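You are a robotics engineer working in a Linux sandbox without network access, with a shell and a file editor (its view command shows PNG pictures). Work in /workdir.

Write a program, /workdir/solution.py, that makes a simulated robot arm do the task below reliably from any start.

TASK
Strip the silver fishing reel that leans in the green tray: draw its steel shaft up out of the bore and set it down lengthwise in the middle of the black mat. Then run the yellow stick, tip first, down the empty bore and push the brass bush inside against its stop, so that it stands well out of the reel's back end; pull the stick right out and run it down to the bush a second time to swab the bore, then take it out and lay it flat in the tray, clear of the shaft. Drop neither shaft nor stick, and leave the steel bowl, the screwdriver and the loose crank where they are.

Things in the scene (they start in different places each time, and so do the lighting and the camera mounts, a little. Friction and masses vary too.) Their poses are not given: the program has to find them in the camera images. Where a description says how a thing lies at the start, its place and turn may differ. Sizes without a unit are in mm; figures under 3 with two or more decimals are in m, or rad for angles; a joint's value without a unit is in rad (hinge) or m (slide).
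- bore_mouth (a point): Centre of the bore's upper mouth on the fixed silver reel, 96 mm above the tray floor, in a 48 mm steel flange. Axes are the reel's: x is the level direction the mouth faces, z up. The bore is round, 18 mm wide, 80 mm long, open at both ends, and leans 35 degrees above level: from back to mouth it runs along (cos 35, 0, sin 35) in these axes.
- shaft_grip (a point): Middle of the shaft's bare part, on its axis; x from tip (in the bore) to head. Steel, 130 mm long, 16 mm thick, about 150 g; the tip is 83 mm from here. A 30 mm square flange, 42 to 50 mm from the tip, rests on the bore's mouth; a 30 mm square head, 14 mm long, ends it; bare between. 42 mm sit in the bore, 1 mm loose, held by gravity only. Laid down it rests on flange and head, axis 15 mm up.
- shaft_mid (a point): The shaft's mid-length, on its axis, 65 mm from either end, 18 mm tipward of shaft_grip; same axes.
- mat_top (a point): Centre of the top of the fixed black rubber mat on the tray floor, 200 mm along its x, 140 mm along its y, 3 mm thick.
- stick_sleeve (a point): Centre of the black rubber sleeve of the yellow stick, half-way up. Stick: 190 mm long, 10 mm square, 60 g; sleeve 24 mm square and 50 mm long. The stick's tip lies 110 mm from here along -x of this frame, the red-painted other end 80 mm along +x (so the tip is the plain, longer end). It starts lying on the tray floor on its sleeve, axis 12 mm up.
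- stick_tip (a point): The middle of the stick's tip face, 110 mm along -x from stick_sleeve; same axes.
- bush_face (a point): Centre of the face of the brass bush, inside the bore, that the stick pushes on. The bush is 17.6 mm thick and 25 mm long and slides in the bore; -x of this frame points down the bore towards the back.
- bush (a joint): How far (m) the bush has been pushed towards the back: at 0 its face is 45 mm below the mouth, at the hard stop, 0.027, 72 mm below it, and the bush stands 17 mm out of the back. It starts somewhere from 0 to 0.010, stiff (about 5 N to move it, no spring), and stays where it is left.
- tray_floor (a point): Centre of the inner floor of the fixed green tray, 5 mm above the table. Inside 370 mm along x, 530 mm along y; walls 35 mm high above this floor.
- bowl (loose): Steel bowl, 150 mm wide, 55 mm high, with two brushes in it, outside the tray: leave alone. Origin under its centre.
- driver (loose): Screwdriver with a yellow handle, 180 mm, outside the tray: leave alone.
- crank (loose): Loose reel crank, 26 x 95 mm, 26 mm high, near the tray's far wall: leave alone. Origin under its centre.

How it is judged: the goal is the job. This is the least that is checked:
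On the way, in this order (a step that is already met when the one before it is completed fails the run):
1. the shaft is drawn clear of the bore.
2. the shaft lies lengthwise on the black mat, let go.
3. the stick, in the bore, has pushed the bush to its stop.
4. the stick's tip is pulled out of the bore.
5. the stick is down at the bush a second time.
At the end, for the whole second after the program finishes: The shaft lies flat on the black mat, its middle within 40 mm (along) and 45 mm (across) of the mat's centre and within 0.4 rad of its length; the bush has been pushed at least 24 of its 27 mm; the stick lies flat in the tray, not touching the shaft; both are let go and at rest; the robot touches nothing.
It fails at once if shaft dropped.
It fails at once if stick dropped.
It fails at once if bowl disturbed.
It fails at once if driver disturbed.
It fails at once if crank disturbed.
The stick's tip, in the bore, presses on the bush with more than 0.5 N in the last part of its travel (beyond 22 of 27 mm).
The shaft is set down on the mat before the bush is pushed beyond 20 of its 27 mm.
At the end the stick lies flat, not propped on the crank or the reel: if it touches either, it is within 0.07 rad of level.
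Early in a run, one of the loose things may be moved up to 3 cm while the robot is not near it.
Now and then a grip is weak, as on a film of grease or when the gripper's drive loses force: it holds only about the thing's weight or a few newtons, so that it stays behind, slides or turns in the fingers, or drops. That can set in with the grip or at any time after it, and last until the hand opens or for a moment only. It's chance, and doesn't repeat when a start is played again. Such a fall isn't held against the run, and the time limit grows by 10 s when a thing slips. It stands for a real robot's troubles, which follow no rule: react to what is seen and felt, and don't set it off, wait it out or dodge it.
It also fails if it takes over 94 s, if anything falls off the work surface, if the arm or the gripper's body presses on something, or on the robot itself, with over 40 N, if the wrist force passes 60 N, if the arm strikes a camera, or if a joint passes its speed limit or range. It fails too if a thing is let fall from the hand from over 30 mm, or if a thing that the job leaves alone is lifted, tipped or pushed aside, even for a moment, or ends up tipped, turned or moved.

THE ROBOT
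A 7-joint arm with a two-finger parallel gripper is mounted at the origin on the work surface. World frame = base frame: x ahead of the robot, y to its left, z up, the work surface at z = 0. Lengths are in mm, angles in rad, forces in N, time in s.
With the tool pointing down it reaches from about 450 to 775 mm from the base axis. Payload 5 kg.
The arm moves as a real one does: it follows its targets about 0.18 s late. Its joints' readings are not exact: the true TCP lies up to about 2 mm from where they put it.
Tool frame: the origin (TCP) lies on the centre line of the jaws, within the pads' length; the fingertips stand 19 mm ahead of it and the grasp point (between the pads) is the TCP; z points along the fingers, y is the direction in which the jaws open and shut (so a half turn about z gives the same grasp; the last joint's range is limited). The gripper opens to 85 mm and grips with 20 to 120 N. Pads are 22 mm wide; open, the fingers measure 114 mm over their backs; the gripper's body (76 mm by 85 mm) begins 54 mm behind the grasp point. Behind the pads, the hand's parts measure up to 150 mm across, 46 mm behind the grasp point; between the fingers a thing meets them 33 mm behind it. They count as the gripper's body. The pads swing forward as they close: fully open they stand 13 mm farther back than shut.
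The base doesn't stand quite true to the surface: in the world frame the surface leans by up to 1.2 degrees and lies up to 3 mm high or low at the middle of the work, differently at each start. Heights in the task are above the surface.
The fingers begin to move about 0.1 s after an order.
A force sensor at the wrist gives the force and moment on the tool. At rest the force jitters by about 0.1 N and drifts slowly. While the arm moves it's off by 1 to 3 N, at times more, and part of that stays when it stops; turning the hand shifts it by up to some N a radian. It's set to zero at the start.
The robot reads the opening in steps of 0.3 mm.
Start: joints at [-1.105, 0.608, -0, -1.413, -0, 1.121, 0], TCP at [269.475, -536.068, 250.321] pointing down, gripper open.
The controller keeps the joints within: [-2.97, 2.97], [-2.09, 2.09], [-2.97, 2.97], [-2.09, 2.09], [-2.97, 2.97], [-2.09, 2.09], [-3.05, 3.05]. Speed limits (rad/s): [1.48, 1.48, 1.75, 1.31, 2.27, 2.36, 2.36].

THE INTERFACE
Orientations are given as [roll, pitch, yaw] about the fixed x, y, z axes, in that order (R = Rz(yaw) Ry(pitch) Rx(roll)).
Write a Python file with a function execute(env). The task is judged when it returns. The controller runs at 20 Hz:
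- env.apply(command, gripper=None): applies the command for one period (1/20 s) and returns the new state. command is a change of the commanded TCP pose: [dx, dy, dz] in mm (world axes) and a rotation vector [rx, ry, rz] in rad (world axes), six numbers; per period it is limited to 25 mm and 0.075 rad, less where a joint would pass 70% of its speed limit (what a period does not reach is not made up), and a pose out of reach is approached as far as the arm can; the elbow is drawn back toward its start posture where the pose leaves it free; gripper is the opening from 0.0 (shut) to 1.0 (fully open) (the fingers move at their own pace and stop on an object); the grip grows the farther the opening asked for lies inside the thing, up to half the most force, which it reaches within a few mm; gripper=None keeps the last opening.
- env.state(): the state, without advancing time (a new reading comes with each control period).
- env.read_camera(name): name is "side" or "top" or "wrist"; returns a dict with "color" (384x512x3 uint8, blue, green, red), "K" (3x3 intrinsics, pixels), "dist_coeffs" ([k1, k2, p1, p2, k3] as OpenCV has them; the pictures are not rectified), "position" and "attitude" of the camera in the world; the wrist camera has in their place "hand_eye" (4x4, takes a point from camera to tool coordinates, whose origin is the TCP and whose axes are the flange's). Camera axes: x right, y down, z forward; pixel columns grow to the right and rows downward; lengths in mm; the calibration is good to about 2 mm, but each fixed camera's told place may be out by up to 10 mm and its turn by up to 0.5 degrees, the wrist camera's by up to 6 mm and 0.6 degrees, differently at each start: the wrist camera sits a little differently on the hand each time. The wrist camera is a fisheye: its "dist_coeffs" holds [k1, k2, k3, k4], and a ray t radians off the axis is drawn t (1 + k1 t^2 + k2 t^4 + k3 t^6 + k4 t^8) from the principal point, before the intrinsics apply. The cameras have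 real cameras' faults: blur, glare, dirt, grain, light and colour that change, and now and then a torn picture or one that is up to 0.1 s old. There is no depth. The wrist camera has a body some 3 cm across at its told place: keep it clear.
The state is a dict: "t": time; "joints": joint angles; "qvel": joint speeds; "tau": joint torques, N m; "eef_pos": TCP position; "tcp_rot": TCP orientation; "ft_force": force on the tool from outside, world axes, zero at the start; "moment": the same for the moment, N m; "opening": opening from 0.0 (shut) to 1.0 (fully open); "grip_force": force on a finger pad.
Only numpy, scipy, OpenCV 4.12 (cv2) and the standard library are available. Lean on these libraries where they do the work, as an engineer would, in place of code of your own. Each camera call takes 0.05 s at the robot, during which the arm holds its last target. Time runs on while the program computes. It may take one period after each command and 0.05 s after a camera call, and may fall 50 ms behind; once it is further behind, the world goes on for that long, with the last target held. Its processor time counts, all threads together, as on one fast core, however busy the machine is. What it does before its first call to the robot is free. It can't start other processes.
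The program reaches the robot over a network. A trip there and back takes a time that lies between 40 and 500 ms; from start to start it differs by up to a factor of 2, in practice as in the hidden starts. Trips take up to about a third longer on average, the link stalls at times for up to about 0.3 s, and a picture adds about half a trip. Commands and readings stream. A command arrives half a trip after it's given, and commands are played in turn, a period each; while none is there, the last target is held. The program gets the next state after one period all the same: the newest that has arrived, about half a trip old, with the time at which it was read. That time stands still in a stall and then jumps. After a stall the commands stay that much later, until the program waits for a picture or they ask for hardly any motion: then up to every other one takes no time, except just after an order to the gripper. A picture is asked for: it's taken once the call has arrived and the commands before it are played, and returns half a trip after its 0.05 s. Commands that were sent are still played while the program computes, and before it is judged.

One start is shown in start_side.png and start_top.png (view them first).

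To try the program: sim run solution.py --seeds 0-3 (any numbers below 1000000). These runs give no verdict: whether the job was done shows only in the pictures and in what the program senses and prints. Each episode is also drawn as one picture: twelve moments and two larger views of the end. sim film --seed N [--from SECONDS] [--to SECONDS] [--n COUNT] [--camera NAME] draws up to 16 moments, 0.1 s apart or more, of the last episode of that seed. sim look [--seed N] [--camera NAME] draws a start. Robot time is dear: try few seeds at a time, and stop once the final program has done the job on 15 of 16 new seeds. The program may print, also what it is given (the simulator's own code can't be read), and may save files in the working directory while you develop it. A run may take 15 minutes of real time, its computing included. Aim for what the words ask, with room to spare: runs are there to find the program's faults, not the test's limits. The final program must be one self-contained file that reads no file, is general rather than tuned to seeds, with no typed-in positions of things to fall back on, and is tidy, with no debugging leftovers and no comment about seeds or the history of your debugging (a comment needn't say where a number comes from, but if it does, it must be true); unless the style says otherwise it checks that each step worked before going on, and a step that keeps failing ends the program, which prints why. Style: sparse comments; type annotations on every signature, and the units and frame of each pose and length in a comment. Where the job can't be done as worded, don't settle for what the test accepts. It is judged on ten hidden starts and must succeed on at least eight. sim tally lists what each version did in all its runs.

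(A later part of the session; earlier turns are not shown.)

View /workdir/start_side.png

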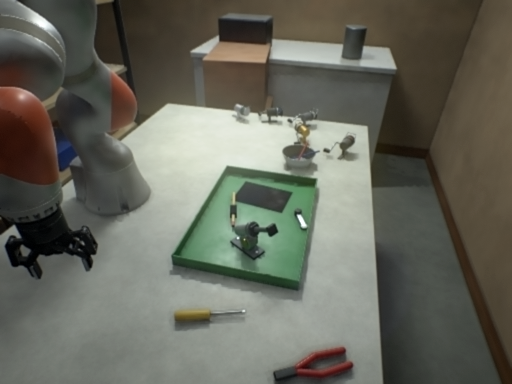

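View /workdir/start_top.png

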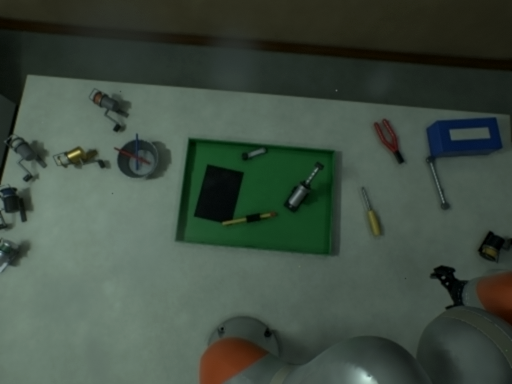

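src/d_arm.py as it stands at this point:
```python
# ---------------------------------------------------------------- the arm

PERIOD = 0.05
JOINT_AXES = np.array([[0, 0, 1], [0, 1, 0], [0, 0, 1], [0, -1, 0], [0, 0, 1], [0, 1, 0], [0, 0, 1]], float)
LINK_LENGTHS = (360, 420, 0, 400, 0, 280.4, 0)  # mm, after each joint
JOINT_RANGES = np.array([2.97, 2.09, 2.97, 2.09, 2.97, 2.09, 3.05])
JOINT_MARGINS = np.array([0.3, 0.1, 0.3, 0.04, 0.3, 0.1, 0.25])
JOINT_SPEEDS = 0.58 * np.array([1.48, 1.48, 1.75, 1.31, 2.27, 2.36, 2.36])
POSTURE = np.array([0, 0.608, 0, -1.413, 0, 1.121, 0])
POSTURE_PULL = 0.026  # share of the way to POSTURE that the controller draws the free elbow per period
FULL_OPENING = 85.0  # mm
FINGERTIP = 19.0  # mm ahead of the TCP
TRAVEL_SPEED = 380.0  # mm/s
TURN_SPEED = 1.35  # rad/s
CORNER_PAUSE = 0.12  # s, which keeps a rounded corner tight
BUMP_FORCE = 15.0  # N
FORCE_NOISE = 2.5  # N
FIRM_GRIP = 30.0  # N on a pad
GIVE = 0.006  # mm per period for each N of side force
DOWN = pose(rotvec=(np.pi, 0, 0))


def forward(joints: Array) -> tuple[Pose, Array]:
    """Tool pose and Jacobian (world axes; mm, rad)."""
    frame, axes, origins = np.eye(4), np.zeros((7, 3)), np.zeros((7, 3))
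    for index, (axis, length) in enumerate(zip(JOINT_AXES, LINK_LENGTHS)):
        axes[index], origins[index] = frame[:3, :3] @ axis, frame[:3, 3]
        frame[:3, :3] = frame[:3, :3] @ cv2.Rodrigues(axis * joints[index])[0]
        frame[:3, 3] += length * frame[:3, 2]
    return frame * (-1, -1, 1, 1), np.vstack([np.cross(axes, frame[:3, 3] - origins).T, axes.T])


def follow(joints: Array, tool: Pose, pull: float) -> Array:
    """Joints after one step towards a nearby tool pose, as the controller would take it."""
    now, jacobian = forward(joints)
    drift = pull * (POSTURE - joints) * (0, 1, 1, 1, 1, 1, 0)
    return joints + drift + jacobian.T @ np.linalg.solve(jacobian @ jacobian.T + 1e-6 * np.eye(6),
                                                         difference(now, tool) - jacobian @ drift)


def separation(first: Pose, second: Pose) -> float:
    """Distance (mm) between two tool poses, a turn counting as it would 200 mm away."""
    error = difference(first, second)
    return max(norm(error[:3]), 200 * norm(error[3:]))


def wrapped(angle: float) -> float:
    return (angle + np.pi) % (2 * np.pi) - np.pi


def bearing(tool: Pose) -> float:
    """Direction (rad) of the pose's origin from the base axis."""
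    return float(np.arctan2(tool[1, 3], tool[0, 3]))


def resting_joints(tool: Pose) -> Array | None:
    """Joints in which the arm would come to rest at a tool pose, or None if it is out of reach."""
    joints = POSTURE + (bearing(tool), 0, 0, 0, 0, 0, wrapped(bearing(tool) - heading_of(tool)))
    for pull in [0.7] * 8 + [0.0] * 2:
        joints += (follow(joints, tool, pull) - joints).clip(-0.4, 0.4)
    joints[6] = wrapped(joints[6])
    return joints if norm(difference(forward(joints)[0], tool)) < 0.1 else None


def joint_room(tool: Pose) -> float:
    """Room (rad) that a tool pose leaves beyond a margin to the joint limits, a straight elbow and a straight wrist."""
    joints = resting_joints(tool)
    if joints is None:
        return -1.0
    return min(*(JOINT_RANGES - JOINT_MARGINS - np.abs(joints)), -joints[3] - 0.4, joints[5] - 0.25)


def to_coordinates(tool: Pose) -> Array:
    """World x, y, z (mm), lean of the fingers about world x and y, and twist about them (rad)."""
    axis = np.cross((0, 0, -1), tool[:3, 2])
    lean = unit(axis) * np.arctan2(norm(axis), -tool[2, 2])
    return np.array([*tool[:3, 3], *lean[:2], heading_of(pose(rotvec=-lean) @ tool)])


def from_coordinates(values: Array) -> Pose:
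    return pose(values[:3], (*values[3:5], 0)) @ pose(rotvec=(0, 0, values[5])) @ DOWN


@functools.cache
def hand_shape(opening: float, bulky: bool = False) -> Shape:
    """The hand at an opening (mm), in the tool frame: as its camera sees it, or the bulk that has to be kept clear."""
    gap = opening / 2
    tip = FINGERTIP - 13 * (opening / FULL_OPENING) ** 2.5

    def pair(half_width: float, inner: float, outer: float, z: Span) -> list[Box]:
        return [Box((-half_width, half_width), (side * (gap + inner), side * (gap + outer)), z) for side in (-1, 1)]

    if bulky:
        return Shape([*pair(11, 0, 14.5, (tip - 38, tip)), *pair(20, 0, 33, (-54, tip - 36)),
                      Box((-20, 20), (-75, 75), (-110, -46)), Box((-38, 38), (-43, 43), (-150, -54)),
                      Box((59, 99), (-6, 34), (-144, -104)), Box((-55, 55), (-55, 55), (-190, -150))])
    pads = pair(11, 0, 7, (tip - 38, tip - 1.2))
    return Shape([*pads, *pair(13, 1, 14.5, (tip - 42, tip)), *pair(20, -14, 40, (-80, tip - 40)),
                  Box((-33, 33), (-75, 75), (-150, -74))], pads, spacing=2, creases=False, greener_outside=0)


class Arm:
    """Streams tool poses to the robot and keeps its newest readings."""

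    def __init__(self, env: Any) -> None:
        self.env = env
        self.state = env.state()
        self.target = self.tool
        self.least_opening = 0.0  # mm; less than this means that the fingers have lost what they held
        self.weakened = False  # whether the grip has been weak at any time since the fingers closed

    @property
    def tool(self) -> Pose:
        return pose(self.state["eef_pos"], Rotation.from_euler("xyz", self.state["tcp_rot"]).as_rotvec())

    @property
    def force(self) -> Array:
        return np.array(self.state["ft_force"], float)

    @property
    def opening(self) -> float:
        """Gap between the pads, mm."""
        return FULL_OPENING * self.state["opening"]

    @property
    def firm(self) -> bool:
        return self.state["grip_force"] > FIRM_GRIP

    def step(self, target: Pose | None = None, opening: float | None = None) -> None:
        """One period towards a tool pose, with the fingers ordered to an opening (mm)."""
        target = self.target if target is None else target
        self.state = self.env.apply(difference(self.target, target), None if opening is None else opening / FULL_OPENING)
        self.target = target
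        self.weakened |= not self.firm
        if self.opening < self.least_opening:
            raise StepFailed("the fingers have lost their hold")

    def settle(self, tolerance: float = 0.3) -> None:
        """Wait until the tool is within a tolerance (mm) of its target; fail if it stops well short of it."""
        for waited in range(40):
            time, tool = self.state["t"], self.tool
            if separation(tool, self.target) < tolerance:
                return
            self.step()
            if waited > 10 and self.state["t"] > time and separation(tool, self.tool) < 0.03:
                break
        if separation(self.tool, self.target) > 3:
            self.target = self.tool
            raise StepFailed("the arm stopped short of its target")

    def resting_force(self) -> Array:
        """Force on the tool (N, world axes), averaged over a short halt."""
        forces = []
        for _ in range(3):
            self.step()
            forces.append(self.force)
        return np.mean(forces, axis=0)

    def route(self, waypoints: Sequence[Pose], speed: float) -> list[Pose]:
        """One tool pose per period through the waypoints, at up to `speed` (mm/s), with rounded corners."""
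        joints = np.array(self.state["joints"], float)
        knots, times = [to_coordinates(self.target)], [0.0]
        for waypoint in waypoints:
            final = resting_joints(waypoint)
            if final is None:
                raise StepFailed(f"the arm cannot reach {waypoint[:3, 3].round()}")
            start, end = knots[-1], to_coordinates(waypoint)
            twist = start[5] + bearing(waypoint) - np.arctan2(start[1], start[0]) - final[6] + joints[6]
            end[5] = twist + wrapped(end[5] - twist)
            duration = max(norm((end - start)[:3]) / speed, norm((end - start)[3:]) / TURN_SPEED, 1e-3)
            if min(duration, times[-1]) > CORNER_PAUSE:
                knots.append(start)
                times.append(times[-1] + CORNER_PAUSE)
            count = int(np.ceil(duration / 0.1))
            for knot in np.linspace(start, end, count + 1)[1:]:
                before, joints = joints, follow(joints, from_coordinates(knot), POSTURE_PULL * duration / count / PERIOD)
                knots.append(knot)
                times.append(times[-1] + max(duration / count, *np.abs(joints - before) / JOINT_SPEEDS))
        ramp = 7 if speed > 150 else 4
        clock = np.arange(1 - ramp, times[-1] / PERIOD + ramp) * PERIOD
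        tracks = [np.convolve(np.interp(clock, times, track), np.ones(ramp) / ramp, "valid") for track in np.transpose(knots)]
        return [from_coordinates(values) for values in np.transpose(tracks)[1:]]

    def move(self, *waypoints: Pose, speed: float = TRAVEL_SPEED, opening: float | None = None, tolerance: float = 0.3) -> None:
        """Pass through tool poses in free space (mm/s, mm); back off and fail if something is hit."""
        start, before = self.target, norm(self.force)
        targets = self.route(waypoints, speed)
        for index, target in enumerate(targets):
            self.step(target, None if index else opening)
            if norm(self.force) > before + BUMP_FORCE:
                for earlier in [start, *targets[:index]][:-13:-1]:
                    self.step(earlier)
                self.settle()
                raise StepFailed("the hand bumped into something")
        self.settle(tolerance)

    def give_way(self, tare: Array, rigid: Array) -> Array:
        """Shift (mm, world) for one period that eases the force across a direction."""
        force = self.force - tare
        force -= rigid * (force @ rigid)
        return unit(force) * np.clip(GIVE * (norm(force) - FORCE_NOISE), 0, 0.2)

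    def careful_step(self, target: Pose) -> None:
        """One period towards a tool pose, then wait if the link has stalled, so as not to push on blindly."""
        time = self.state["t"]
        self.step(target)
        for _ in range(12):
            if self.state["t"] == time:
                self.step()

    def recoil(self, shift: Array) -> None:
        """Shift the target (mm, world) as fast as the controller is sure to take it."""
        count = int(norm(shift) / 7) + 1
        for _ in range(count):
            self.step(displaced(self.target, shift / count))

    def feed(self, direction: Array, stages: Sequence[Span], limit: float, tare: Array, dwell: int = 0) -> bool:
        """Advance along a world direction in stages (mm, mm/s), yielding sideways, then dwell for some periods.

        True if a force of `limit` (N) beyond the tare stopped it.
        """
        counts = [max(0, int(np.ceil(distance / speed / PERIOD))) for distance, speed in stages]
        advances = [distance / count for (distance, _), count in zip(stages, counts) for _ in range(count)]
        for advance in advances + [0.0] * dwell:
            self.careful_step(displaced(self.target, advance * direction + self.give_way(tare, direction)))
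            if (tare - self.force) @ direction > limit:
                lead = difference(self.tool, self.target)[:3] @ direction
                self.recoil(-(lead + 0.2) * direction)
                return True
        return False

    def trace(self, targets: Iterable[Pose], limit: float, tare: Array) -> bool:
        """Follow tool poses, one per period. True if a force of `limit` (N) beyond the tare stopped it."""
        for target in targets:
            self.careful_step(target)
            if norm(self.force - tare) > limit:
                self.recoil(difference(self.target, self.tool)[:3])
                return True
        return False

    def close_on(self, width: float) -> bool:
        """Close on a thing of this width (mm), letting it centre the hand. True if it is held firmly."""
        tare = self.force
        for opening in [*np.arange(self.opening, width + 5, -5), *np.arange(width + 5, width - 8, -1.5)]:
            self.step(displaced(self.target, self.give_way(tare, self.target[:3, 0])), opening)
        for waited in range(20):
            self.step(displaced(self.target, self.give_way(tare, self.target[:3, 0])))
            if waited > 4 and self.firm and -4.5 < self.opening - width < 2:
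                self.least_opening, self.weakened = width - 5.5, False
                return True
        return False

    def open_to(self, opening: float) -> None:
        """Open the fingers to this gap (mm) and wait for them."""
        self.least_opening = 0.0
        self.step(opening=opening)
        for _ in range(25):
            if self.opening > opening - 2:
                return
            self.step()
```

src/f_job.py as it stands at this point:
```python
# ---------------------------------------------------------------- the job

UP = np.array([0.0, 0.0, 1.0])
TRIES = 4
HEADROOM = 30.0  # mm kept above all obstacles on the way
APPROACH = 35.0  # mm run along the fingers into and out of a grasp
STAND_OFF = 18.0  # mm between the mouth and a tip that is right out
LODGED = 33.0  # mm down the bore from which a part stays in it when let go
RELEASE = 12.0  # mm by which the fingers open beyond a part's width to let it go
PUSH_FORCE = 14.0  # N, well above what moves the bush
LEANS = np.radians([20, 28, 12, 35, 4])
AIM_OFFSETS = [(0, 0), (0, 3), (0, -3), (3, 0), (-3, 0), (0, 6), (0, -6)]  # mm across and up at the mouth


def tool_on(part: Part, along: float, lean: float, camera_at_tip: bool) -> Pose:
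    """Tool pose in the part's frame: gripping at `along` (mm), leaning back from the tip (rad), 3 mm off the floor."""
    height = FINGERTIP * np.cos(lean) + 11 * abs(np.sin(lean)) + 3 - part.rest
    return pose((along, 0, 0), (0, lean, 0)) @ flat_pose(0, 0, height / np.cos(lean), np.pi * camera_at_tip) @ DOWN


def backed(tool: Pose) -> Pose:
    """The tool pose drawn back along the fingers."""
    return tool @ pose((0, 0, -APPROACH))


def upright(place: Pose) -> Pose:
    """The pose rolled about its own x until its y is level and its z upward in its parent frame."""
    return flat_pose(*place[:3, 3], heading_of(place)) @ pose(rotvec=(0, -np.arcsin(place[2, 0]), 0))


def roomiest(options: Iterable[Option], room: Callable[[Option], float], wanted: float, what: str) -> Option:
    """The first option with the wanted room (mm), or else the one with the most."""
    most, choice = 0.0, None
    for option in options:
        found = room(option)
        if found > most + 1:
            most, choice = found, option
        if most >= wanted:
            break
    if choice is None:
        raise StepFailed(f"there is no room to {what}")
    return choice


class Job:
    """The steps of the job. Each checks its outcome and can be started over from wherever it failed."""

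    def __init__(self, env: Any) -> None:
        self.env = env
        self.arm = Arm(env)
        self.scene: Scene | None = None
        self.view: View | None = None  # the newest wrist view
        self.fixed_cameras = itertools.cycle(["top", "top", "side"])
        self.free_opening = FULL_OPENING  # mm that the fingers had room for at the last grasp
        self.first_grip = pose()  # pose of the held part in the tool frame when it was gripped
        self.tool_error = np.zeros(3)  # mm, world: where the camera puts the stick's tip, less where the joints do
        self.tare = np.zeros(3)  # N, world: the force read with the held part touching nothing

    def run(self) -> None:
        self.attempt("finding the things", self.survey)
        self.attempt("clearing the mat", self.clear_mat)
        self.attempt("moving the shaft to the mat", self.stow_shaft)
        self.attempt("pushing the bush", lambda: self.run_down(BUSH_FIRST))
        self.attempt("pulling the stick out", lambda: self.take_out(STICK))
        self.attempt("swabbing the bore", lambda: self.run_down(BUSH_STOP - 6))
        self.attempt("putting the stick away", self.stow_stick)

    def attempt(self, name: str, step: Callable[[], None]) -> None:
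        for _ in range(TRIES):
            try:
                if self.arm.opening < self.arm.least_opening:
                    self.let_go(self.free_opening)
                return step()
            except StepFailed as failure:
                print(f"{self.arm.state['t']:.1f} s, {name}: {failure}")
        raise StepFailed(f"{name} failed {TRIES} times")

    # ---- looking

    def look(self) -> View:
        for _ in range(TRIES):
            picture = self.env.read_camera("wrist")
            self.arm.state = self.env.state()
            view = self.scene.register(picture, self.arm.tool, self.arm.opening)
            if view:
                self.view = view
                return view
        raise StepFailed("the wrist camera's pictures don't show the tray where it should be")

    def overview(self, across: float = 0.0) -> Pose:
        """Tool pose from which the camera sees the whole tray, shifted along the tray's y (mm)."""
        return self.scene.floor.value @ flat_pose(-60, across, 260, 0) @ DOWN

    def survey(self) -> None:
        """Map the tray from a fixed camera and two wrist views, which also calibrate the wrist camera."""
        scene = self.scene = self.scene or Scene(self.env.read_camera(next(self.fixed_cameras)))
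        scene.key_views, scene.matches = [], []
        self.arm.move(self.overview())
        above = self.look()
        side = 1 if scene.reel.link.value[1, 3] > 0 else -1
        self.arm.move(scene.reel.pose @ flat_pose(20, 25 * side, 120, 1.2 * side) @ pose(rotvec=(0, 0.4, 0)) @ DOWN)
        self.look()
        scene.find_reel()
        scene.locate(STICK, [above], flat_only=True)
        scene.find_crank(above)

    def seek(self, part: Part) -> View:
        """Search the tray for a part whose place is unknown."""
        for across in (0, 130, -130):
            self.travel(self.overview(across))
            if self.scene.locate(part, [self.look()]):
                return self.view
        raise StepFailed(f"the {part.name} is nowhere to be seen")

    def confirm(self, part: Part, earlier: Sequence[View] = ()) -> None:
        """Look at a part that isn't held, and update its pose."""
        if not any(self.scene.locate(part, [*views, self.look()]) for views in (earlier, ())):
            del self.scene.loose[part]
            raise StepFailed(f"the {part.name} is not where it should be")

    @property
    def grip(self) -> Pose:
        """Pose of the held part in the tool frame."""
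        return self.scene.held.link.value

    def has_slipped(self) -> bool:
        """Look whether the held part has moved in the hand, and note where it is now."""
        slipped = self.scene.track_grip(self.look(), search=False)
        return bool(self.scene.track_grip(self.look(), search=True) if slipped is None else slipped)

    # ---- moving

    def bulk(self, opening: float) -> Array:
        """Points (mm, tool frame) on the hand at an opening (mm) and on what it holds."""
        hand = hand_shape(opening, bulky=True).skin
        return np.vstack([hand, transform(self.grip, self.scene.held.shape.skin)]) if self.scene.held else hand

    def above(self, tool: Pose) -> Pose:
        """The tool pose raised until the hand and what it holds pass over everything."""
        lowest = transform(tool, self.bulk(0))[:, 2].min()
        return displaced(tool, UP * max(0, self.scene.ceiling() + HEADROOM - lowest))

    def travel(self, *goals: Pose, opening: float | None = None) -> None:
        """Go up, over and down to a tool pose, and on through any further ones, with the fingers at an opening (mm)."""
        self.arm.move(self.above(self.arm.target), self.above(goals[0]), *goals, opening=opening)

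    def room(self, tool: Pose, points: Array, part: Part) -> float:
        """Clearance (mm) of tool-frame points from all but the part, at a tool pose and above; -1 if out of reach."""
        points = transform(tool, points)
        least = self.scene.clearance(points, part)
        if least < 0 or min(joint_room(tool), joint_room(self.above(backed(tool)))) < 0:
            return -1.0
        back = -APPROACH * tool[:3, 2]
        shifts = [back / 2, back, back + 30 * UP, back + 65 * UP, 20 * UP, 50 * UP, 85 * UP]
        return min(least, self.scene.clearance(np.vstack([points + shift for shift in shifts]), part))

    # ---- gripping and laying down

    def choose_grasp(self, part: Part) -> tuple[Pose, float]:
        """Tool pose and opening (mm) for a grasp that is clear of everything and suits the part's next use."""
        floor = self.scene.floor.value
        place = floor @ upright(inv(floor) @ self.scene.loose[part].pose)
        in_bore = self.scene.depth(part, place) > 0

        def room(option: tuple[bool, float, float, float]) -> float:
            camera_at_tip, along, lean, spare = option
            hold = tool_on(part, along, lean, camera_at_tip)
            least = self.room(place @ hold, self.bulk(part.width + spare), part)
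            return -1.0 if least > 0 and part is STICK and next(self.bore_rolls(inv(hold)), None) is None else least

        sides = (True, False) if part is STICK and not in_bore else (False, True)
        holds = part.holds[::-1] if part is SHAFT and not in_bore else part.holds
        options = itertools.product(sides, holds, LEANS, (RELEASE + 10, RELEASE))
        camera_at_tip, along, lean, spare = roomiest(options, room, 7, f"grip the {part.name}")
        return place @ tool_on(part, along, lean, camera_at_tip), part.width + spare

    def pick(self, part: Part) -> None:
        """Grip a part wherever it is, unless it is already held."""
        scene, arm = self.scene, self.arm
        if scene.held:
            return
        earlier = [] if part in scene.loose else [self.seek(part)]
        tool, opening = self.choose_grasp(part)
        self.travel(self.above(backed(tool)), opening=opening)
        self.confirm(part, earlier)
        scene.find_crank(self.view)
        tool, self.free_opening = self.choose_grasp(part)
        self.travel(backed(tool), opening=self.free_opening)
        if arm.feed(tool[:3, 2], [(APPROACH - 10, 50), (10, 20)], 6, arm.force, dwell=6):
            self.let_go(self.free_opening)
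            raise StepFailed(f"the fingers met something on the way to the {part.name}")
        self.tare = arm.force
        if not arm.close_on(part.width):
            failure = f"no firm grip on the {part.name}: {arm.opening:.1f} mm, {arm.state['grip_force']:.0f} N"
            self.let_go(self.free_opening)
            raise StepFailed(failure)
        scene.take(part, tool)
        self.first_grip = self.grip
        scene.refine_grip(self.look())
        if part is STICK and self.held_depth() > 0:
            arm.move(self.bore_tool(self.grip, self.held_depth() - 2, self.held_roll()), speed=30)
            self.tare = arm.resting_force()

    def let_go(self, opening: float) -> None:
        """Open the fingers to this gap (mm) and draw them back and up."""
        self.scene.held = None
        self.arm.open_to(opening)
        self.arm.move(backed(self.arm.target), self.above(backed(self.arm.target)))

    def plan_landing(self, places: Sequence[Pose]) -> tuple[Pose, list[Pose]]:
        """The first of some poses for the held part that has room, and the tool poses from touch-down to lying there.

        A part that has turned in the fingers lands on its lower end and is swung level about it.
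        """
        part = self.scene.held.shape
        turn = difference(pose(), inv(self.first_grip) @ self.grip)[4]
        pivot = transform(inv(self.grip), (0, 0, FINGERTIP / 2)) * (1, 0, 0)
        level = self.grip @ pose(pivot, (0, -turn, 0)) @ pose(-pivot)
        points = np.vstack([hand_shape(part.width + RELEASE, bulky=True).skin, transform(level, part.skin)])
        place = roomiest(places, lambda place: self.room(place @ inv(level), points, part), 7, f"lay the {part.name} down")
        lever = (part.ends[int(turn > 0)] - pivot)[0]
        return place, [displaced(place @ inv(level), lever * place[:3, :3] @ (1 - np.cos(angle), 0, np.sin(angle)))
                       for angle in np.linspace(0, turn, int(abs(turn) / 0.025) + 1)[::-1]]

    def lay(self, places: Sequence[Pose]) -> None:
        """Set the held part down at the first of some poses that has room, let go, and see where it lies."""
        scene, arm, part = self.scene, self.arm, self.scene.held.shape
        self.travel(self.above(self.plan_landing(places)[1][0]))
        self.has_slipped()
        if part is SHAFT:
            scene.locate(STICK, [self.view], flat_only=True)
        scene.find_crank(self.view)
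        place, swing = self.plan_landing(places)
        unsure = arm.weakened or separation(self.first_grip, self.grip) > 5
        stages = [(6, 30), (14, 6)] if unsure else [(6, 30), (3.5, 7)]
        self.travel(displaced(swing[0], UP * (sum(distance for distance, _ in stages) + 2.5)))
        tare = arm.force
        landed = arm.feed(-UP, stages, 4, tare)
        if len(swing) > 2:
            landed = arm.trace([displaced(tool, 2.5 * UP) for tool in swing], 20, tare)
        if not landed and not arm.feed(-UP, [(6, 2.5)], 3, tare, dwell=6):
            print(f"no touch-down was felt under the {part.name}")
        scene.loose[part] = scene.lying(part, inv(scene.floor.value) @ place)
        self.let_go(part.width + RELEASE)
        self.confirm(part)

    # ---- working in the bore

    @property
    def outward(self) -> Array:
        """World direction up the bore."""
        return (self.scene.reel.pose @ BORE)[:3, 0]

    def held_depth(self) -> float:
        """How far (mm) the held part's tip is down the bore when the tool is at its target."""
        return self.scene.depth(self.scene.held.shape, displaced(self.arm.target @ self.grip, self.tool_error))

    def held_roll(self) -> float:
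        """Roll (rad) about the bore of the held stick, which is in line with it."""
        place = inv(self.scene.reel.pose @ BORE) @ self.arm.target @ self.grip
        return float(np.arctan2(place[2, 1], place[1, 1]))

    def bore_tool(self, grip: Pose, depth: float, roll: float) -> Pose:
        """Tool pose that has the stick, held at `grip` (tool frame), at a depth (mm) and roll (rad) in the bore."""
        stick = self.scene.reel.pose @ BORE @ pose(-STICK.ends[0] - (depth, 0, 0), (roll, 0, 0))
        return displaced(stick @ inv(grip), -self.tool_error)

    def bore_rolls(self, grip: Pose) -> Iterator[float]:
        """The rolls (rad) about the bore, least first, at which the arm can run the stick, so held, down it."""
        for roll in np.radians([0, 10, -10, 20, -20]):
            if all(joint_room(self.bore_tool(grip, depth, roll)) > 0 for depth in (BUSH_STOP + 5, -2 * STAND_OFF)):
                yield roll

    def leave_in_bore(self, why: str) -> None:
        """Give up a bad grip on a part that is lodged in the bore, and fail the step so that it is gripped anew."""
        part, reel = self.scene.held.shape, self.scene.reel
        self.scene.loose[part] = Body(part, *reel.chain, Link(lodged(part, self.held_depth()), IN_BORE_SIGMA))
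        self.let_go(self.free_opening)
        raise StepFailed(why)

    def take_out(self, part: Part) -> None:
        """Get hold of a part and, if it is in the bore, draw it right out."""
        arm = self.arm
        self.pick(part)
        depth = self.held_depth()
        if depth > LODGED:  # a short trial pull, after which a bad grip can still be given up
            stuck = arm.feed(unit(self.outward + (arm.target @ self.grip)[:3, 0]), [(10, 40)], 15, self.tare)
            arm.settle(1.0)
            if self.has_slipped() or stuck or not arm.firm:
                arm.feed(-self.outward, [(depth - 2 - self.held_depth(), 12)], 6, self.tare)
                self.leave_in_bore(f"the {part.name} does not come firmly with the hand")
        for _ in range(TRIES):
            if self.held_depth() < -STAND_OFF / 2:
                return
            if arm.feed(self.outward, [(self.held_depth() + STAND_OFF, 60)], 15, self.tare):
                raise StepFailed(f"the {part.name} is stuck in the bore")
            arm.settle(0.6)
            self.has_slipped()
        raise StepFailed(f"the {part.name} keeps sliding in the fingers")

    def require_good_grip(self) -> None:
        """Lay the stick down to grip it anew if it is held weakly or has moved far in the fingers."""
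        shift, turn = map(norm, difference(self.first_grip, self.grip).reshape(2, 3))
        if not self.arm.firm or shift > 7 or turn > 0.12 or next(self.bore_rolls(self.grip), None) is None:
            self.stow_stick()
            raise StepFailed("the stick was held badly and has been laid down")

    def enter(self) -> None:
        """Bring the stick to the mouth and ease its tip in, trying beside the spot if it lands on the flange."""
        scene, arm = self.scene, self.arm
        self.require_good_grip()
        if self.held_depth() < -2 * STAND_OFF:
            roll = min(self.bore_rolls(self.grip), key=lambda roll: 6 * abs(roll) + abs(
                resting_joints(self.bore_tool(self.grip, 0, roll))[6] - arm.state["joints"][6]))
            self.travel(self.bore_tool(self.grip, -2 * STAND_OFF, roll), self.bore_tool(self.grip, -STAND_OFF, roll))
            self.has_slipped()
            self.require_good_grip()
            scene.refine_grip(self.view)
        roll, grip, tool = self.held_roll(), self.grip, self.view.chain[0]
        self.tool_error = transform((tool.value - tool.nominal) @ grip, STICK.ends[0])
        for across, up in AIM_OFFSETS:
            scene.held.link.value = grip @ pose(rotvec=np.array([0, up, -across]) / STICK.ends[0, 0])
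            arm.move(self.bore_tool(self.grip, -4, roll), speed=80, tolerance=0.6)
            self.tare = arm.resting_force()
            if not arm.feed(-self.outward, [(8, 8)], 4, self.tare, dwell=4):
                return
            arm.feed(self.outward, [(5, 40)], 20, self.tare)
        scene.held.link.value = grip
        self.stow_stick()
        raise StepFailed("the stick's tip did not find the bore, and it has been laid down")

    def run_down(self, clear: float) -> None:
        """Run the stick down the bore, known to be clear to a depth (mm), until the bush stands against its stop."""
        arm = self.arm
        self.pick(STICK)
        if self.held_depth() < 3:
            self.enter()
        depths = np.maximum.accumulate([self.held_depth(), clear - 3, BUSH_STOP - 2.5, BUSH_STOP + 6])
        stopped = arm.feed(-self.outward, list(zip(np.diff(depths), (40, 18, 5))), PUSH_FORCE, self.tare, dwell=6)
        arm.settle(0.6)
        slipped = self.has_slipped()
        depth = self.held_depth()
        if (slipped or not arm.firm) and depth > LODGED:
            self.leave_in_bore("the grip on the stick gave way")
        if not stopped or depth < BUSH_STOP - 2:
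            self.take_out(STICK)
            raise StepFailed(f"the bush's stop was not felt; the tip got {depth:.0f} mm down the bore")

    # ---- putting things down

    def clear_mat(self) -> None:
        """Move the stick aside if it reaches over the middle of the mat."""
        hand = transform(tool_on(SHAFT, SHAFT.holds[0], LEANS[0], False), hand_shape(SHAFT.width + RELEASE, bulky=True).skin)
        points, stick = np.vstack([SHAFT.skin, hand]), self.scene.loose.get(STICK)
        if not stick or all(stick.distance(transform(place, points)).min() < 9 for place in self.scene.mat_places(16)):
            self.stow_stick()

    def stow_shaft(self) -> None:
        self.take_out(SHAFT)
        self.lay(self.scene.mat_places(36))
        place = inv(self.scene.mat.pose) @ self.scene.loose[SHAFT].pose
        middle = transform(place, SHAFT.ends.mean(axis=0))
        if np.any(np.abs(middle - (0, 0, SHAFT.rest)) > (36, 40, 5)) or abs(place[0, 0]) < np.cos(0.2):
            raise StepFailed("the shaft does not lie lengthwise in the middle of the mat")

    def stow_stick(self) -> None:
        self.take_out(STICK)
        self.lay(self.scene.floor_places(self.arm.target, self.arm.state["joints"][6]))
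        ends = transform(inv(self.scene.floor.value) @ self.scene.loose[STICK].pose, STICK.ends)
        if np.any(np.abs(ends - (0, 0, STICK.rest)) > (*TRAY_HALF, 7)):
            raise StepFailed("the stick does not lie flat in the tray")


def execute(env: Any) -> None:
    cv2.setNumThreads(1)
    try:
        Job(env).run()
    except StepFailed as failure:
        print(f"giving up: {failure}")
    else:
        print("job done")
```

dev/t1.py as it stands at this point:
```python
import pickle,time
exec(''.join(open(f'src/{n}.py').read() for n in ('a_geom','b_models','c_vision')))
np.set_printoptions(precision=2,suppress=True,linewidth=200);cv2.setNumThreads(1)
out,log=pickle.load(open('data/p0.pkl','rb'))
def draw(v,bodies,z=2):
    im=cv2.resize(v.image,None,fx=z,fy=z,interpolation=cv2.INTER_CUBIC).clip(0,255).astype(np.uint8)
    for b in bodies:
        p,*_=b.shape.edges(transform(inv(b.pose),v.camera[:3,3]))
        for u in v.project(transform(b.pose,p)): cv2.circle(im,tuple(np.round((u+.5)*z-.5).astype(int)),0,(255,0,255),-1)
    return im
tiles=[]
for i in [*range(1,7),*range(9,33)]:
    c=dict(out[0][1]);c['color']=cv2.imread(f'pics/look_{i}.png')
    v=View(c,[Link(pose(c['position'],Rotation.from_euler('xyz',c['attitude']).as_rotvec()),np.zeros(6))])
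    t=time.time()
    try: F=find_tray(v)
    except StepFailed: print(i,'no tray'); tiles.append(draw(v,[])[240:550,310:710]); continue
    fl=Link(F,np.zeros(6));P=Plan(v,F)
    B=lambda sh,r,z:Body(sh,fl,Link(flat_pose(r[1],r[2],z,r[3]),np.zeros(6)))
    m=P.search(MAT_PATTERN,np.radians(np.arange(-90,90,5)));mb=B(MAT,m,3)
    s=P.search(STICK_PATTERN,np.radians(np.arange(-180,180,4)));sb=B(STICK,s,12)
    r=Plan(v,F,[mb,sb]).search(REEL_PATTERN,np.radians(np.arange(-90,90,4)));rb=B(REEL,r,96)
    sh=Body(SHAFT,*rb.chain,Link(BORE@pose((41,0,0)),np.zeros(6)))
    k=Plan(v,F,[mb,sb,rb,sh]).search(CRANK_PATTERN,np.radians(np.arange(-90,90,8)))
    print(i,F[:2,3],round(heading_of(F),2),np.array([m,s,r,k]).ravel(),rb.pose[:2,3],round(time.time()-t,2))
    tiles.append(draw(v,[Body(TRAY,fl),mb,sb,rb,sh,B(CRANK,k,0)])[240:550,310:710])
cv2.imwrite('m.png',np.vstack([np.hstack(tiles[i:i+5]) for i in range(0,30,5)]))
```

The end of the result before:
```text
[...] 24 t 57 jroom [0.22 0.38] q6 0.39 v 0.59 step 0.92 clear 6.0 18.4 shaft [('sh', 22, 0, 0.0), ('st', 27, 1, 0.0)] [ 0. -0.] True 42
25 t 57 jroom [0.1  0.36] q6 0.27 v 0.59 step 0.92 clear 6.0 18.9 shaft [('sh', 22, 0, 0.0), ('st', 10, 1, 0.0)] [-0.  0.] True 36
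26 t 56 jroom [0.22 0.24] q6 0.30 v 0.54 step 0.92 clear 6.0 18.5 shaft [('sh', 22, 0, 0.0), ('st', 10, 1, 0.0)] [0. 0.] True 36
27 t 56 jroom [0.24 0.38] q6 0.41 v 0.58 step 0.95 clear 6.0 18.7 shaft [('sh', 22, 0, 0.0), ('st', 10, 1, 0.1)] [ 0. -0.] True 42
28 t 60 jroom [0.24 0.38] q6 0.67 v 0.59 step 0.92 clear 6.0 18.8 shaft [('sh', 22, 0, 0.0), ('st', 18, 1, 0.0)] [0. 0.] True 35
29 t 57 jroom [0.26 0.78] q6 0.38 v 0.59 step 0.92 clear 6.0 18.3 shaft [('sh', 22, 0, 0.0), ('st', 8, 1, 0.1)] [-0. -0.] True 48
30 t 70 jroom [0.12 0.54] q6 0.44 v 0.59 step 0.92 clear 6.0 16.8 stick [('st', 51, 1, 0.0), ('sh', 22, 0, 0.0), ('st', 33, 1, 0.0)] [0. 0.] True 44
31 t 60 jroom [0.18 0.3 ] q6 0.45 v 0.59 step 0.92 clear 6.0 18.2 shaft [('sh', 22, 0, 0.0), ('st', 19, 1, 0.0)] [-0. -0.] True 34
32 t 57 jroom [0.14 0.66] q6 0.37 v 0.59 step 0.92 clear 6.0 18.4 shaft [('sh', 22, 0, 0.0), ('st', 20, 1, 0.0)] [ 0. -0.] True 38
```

```bash
cd /workdir; cat > /tmp/dbg.py <<'E'
exec(open('dev/fake.py').read())
print(sc.reel.pose[:3,3],heading_of(sc.reel.pose),sc.loose[STICK].pose[:3,3],heading_of(sc.loose[STICK].pose))
for tip in (1,0):
  for lean in sorted(LEANS):
    h=tool_on(STICK,-6,lean,tip);T=sc.loose[STICK].pose@h
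    print(tip,round(lean*57.3),round(sc.clearance(transform(T,job.bulk(36)),STICK)),resting_joints(T)[[3,5,6]],resting_joints(job.above(backed(T)))[[3,5,6]],np.degrees(list(job.bore_rolls(inv(h)))),resting_joints(job.bore_tool(inv(h),77,0))[[3,5,6]])
E
python3 /tmp/dbg.py 0 [10] | tail -11;python3 /tmp/dbg.py 1 [1,2,3,4] | tail -11; python3 /tmp/dbg.py 0 [23] | tail -11
```

```text
[526.84  71.3  101.  ] 0.6616598553107189 [480.93 156.37  17.  ] -2.811545356157997
1 4 -2 [-1.85  0.44 -0.02] [-1.84  0.73 -0.02] [10. 20.] [-2.05  0.11  2.21]
1 12 -1 [-1.97  0.22 -0.02] [-1.98  0.53 -0.02] [ 0. 10. 20.] [-1.97  0.29  2.29]
1 20 2 [-2.08 -0.02 -0.02] [-2.11  0.31 -0.03] [ 0. 10. 20.] [-1.87  0.47  2.43]
1 28 10 [-2.17 -0.27 -0.02] [-2.23  0.09 -0.03] [ 0. 10. 20.] [-1.76  0.65  2.56]
1 35 11 [-2.24 -0.5  -0.03] [-2.33 -0.13 -0.02] [ 0. 10. 20.] [-1.66  0.81  2.63]
0 4 -2 [-1.85  0.44  3.12] [-1.84  0.73  3.12] [10. 20.] [-2.05  0.11 -0.93]
0 12 -1 [-1.97  0.22  3.12] [-1.98  0.53  3.12] [ 0. 10. 20.] [-1.97  0.29 -0.86]
0 20 2 [-2.08 -0.02  3.12] [-2.11  0.31  3.11] [  0.  10. -10.  20. -20.] [-1.87  0.47 -0.71]
0 28 10 [-2.17 -0.27  3.12] [-2.23  0.09  3.11] [  0.  10. -10.  20. -20.] [-1.76  0.65 -0.59]
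0 35 11 [-2.24 -0.5   3.12] [-2.33 -0.13  3.12] [  0.  10. -10.  20. -20.] [-1.66  0.81 -0.51]
[595.96  49.91 101.  ] -0.010574746898432338 [417.56 -33.44  17.  ] 2.048684879779051
1 4 16 [-2.08  0.33  1.1 ] [-2.07  0.68  1.1 ] [-20.] [-1.92  0.05 -2.98]
1 12 13 [-2.13  0.23  1.3 ] [-2.13  0.61  1.36] [-10.  20. -20.] [-1.81  0.29 -2.99]
1 20 11 [-2.17  0.16  1.49] [-2.18  0.58  1.66] [ 20. -20.] [-1.69  0.51 -3.02]
1 28 9 [-2.19  0.12  1.68] [-2.21  0.6   1.97] [-20.] [-1.55  0.74 -3.04]
1 35 5 [-2.2   0.11  1.85] [-2.23  0.65  2.22] [-20.] [-1.42  0.93 -3.05]
0 4 16 [-2.08  0.33 -2.04] [-2.07  0.68 -2.04] [-20.] [-1.92  0.05  0.16]
0 12 13 [-2.13  0.23 -1.85] [-2.13  0.61 -1.79] [  0.  10. -10.  20. -20.] [-1.81  0.29  0.15]
0 20 11 [-2.17  0.16 -1.65] [-2.18  0.58 -1.48] [  0.  10. -10.  20. -20.] [-1.69  0.51  0.12]
0 28 9 [-2.19  0.12 -1.47] [-2.21  0.6  -1.17] [  0.  10. -10.  20. -20.] [-1.55  0.74  0.1 ]
0 35 5 [-2.2   0.11 -1.29] [-2.23  0.65 -0.92] [  0.  10. -10.  20. -20.] [-1.42  0.93  0.09]
[ 494.73 -133.98  101.  ] -0.3897249715842429 [ 612.51 -101.98   17.  ] -0.38972497158424296
1 4 49 [-1.36  0.86 -2.93] [-1.34  1.09 -2.93] [] [-2.16 -0.07 -2.95]
1 12 46 [-1.2   1.08 -2.95] [-1.16  1.31 -2.94] [-20.] [-2.06  0.16 -2.93]
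1 20 40 [-1.02  1.3  -2.96] [-0.95  1.53 -2.95] [-10.  20. -20.] [-1.95  0.39 -2.97]
1 28 34 [-0.8   1.53 -2.96] [-0.71  1.77 -2.95] [-10.  20. -20.] [-1.83  0.6  -3.  ]
1 35 30 [-0.56  1.76 -2.96] [-0.42  2.01 -2.94] [-20.] [-1.71  0.78 -3.02]
0 4 49 [-1.36  0.86  0.21] [-1.34  1.09  0.21] [] [-2.16 -0.07  0.19]
0 12 46 [-1.2   1.08  0.19] [-1.16  1.31  0.2 ] [-20.] [-2.06  0.16  0.21]
0 20 40 [-1.02  1.3   0.18] [-0.95  1.53  0.19] [  0.  10. -10.  20. -20.] [-1.95  0.39  0.18]
0 28 34 [-0.8   1.53  0.18] [-0.71  1.77  0.19] [  0.  10. -10.  20. -20.] [-1.83  0.6   0.14]
0 35 18 [-0.56  1.76  0.18] [-0.42  2.01  0.2 ] [  0.  10. -10.  20. -20.] [-1.71  0.78  0.12]
```

```bash
cd /workdir; python3 - <<'E'
s=open('src/d_arm.py').read()
s=s.replace('''    """World x, y, z (mm), lean of the fingers about world x and y, and twist about them (rad)."""''','''    """Radius, arc and height about the base (mm), lean of the fingers about world x and y, twist about them (rad)."""''')
s=s.replace('np.array([*tool[:3, 3], *lean[:2]','np.array([norm(tool[:2, 3]), ARC_RADIUS * bearing(tool), tool[2, 3], *lean[:2]')
s=s.replace('''    return pose(values[:3], (*values[3:5], 0))''','''    position = transform(flat_pose(0, 0, values[2], values[1] / ARC_RADIUS), (values[0], 0, 0))
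    return pose(position, (*values[3:5], 0))''')
s=s.replace('start[5] + bearing(waypoint) - np.arctan2(start[1], start[0]) -','start[5] + (end[1] - start[1]) / ARC_RADIUS -')
s=s.replace('TRAVEL_SPEED = 380.0','ARC_RADIUS = 630.0  # mm at which a swing about the base is measured\nTRAVEL_SPEED = 380.0')
s=s.replace('0.3, 0.04, 0.3','0.3, 0.025, 0.3').replace('joints[5] - 0.25','joints[5] - 0.2')
s=s.replace('Box((-20, 20), (-75, 75), (-110, -46)),','*pair(20, 0, 42, (-70, -46)), Box((-20, 20), (-70, 70), (-110, -62)),')
open('src/d_arm.py','w').write(s)
s=open('src/f_job.py').read()
a=s.index('def tool_on');b=s.index('def backed')
s=s[:a]+'''def tool_on(part: Part, camera_at_tip: bool, along: float, lean: float, roll: float = 0.0) -> Pose:
    """Tool pose in the part's frame: gripping at `along` (mm), leaning back from the tip and sideways (rad).

    With the part lying flat, the fingertips stand 3 mm off the floor.
    """
    height = FINGERTIP * np.cos(lean) + 11 * abs(np.sin(lean)) + part.width * abs(roll) + 3 - part.rest
    leaning = pose((along, 0, 0), (roll, 0, 0)) @ pose(rotvec=(0, lean, 0))
    return leaning @ flat_pose(0, 0, height / np.cos(lean), np.pi * camera_at_tip) @ DOWN


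'''+s[b:]
s=s.replace('tool_on(SHAFT, SHAFT.holds[0], LEANS[0], False)','tool_on(SHAFT, False, SHAFT.holds[0], LEANS[0])')
a=s.index('    def choose_grasp');b=s.index('    def pick')
s=s[:a]+'''    def choose_grasp(self, part: Part) -> tuple[Pose, float]:
        """Tool pose and opening (mm) for a grasp that is clear of everything and, if it can be, suits the bore."""
        floor = self.scene.floor.value
        place = floor @ upright(inv(floor) @ self.scene.loose[part].pose)
        in_bore = self.scene.depth(part, place) > 0
        sides = (True, False) if part is STICK and not in_bore else (False, True)
        alongs = part.holds[::-1] if part is SHAFT and not in_bore else part.holds

        def choose(leans: Vector, rolls: Vector, for_bore: bool) -> tuple[Pose, float]:
            def room(option: tuple[Pose, float]) -> float:
                least = self.room(place @ option[0], self.bulk(option[1]), part)
                return -1.0 if least > 0 and for_bore and not self.suits_bore(inv(option[0])) else least

            options = ((tool_on(part, side, along, lean, roll), part.width + spare) for roll, side, along, lean, spare
                       in itertools.product(rolls, sides, alongs, leans, (RELEASE + 10, RELEASE)))
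            hold, opening = roomiest(options, room, f"grip the {part.name}")
            return place @ hold, opening

        try:
            return choose(LEANS, [0], for_bore=part is STICK)
        except StepFailed:
            return choose(np.radians([0, 12, -12, 24, -24, 35, -35]), np.radians([0, 6, -6]), for_bore=False)

'''+s[b:]
s=s.replace('wanted: float, what','what').replace('with the wanted room (mm)','with ample room (mm)').replace('most >= wanted','most >= AMPLE').replace('part), 7, f"lay','part), f"lay').replace('RELEASE = 12.0','AMPLE = 7.0  # mm of clearance beyond which no better pose is looked for\nRELEASE = 12.0')
s=s.replace('''    def leave_in_bore''','''    def suits_bore(self, grip: Pose) -> bool:
        return next(self.bore_rolls(grip), None) is not None

    def leave_in_bore''').replace('next(self.bore_rolls(self.grip), None) is None:','not self.suits_bore(self.grip):').replace('[0, 10, -10, 20, -20]','[0, 10, -10, 20, -20, 30, -30]')
s=s.replace('''        place = roomiest(places, lambda place: self.room(place @ inv(level), points, part), f"lay the {part.name} down")
''','''
        def room(place: Pose) -> float:
            least = self.room(place @ inv(level), points, part)
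            usual = (place @ tool_on(part, side, part.holds[0], LEANS[0]) for side in (False, True))
            return -1.0 if least > 0 and part is STICK and all(joint_room(tool) < 0 for tool in usual) else least

        place = roomiest(places, room, f"lay the {part.name} down")
''')
s=s.replace('if it is held weakly or has moved far in the fingers.','if it is held weakly or awkwardly, or has moved far in the fingers.')
open('src/f_job.py','w').write(s)
E
export OMP_NUM_THREADS=1; L='[*range(1,7),*range(9,33)]'; for k in 0 1 2 3; do python3 dev/fake.py $k "$L" > /tmp/f$k 2>&1 & done; wait; cat /tmp/f0 /tmp/f1 /tmp/f2 /tmp/f3| awk '$2!="t" || $3>61 || /jroom \[0.0[0-3]/ || /jroom \[-/ || !/clear [56]/ || /v 0.[7-9]/ || /step 1/'
```

```text
4 t 57 jroom [0.02 0.28] q6 0.32 v 0.59 step 0.92 clear 6.0 18.8 shaft [('sh', 22, 0, 0.0), ('st', 29, 1, 0.0)] [-0.  0.] True 41
9 t 71 jroom [0.16 0.41] q6 0.47 v 0.59 step 0.92 clear 6.0 16.9 stick [('st', 19, 1, 0.0), ('sh', 22, 0, 0.0), ('st', 32, 1, 0.0)] [ 0. -0.] True 40
10 t 57 jroom [0.09 0.6 ] q6 0.22 v 0.58 step 0.92 clear 2.4 24.5 5 [('sh', 22, 0, 0.0), ('st', 3, 1, 0.3)] [0. 0.] True 47
13 t 58 jroom [0.02 0.31] q6 0.32 v 0.59 step 0.92 clear 6.0 18.5 shaft [('sh', 22, 0, 0.0), ('st', 10, 1, 0.1)] [0. 0.] True 50
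24 t 71 jroom [0.3  0.38] q6 0.31 v 0.59 step 0.92 clear 6.0 17.4 stick [('st', 59, 1, 0.0), ('sh', 22, 0, 0.0), ('st', 19, 1, 0.0)] [ 0. -0.] True 42
30 t 70 jroom [0.03 0.54] q6 0.34 v 0.58 step 0.91 clear 6.0 17.1 stick [('st', 21, 1, 0.1), ('sh', 22, 0, 0.0), ('st', 14, 1, 0.0)] [0. 0.] True 44
4 t 58 jroom [0.03 0.95] q6 0.38 v 0.58 step 0.92 clear 6.0 18.8 shaft [('sh', 22, 0, 0.0), ('st', 14, 1, 0.2)] [-0.  0.] True 59
9 t 72 jroom [0.01 0.48] q6 0.25 v 0.60 step 0.92 clear 6.0 17.8 stick [('st', 24, 1, 0.0), ('sh', 22, 0, 0.0), ('st', 30, 1, 0.0)] [ 0. -0.] True 53
15 t 57 jroom [0.01 0.42] q6 0.21 v 0.60 step 0.92 clear 6.0 18.8 shaft [('sh', 22, 0, 0.0), ('st', 37, 1, 0.0)] [ 0. -0.] True 36
31.9 s, pushing the bush: the stick was held badly and has been laid down
22 t 70 jroom [0.19 0.73] q6 0.30 v 0.58 step 0.92 clear 5.9 31.3 stick [('sh', 22, 0, 0.0), ('st', 7, 1, 0.1), ('st', 7, 1, 0.1)] [0. 0.] True 37
30 t 57 jroom [0.01 0.88] q6 0.34 v 0.58 step 0.92 clear 6.0 18.4 shaft [('sh', 22, 0, 0.0), ('st', 15, 1, 0.0)] [0. 0.] True 44
11 t 70 jroom [0.3  0.37] q6 0.35 v 0.60 step 0.92 clear 6.0 17.2 stick [('st', 51, 1, 0.0), ('sh', 22, 0, 0.0), ('st', 9, 1, 0.0)] [ 0. -0.] True 33
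14 t 72 jroom [0.19 0.43] q6 0.50 v 0.58 step 0.92 clear 6.0 18.5 stick [('st', 44, 1, 0.0), ('sh', 22, 0, 0.0), ('st', 28, 1, 0.0)] [ 0. -0.] True 44
30 t 70 jroom [0.12 0.54] q6 0.44 v 0.59 step 0.92 clear 6.0 17.0 stick [('st', 51, 1, 0.0), ('sh', 22, 0, 0.0), ('st', 44, 1, 0.0)] [0. 0.] True 44
4 t 57 jroom [0.03 0.39] q6 0.29 v 0.59 step 0.92 clear 6.0 18.8 shaft [('sh', 22, 0, 0.0), ('st', 55, 1, 0.1)] [-0.  0.] True 50
14 t 57 jroom [0.24 0.43] q6 0.35 v 0.58 step 0.93 clear 4.6 26.4 5 [('sh', 22, 0, 0.0), ('st', 28, 1, 0.0)] [ 0. -0.] True 49
18 t 72 jroom [0.03 0.33] q6 0.34 v 0.60 step 0.92 clear 6.0 18.2 stick [('st', 28, 1, 0.0), ('sh', 22, 0, 0.0), ('st', 32, 1, 0.0)] [-0.  0.] True 46
19 t 55 jroom [0.33 2.2 ] q6 0.30 v 0.58 step 0.92 clear 4.8 24.1 4 [('sh', 22, 0, 0.0), ('st', 5, 0, 0.3)] [ 0. -0.] True 37
23 t 71 jroom [0.14 0.31] q6 0.24 v 0.59 step 0.92 clear 6.0 17.5 stick [('st', 64, 1, 0.0), ('sh', 22, 0, 0.0), ('st', 20, 1, 0.0)] [0. 0.] True 38
30 t 69 jroom [0.06 1.07] q6 0.35 v 0.58 step 0.91 clear 6.0 16.7 stick [('st', 28, 1, 0.1), ('sh', 22, 0, 0.0), ('st', 15, 1, 0.1)] [0. 0.] True 51
```

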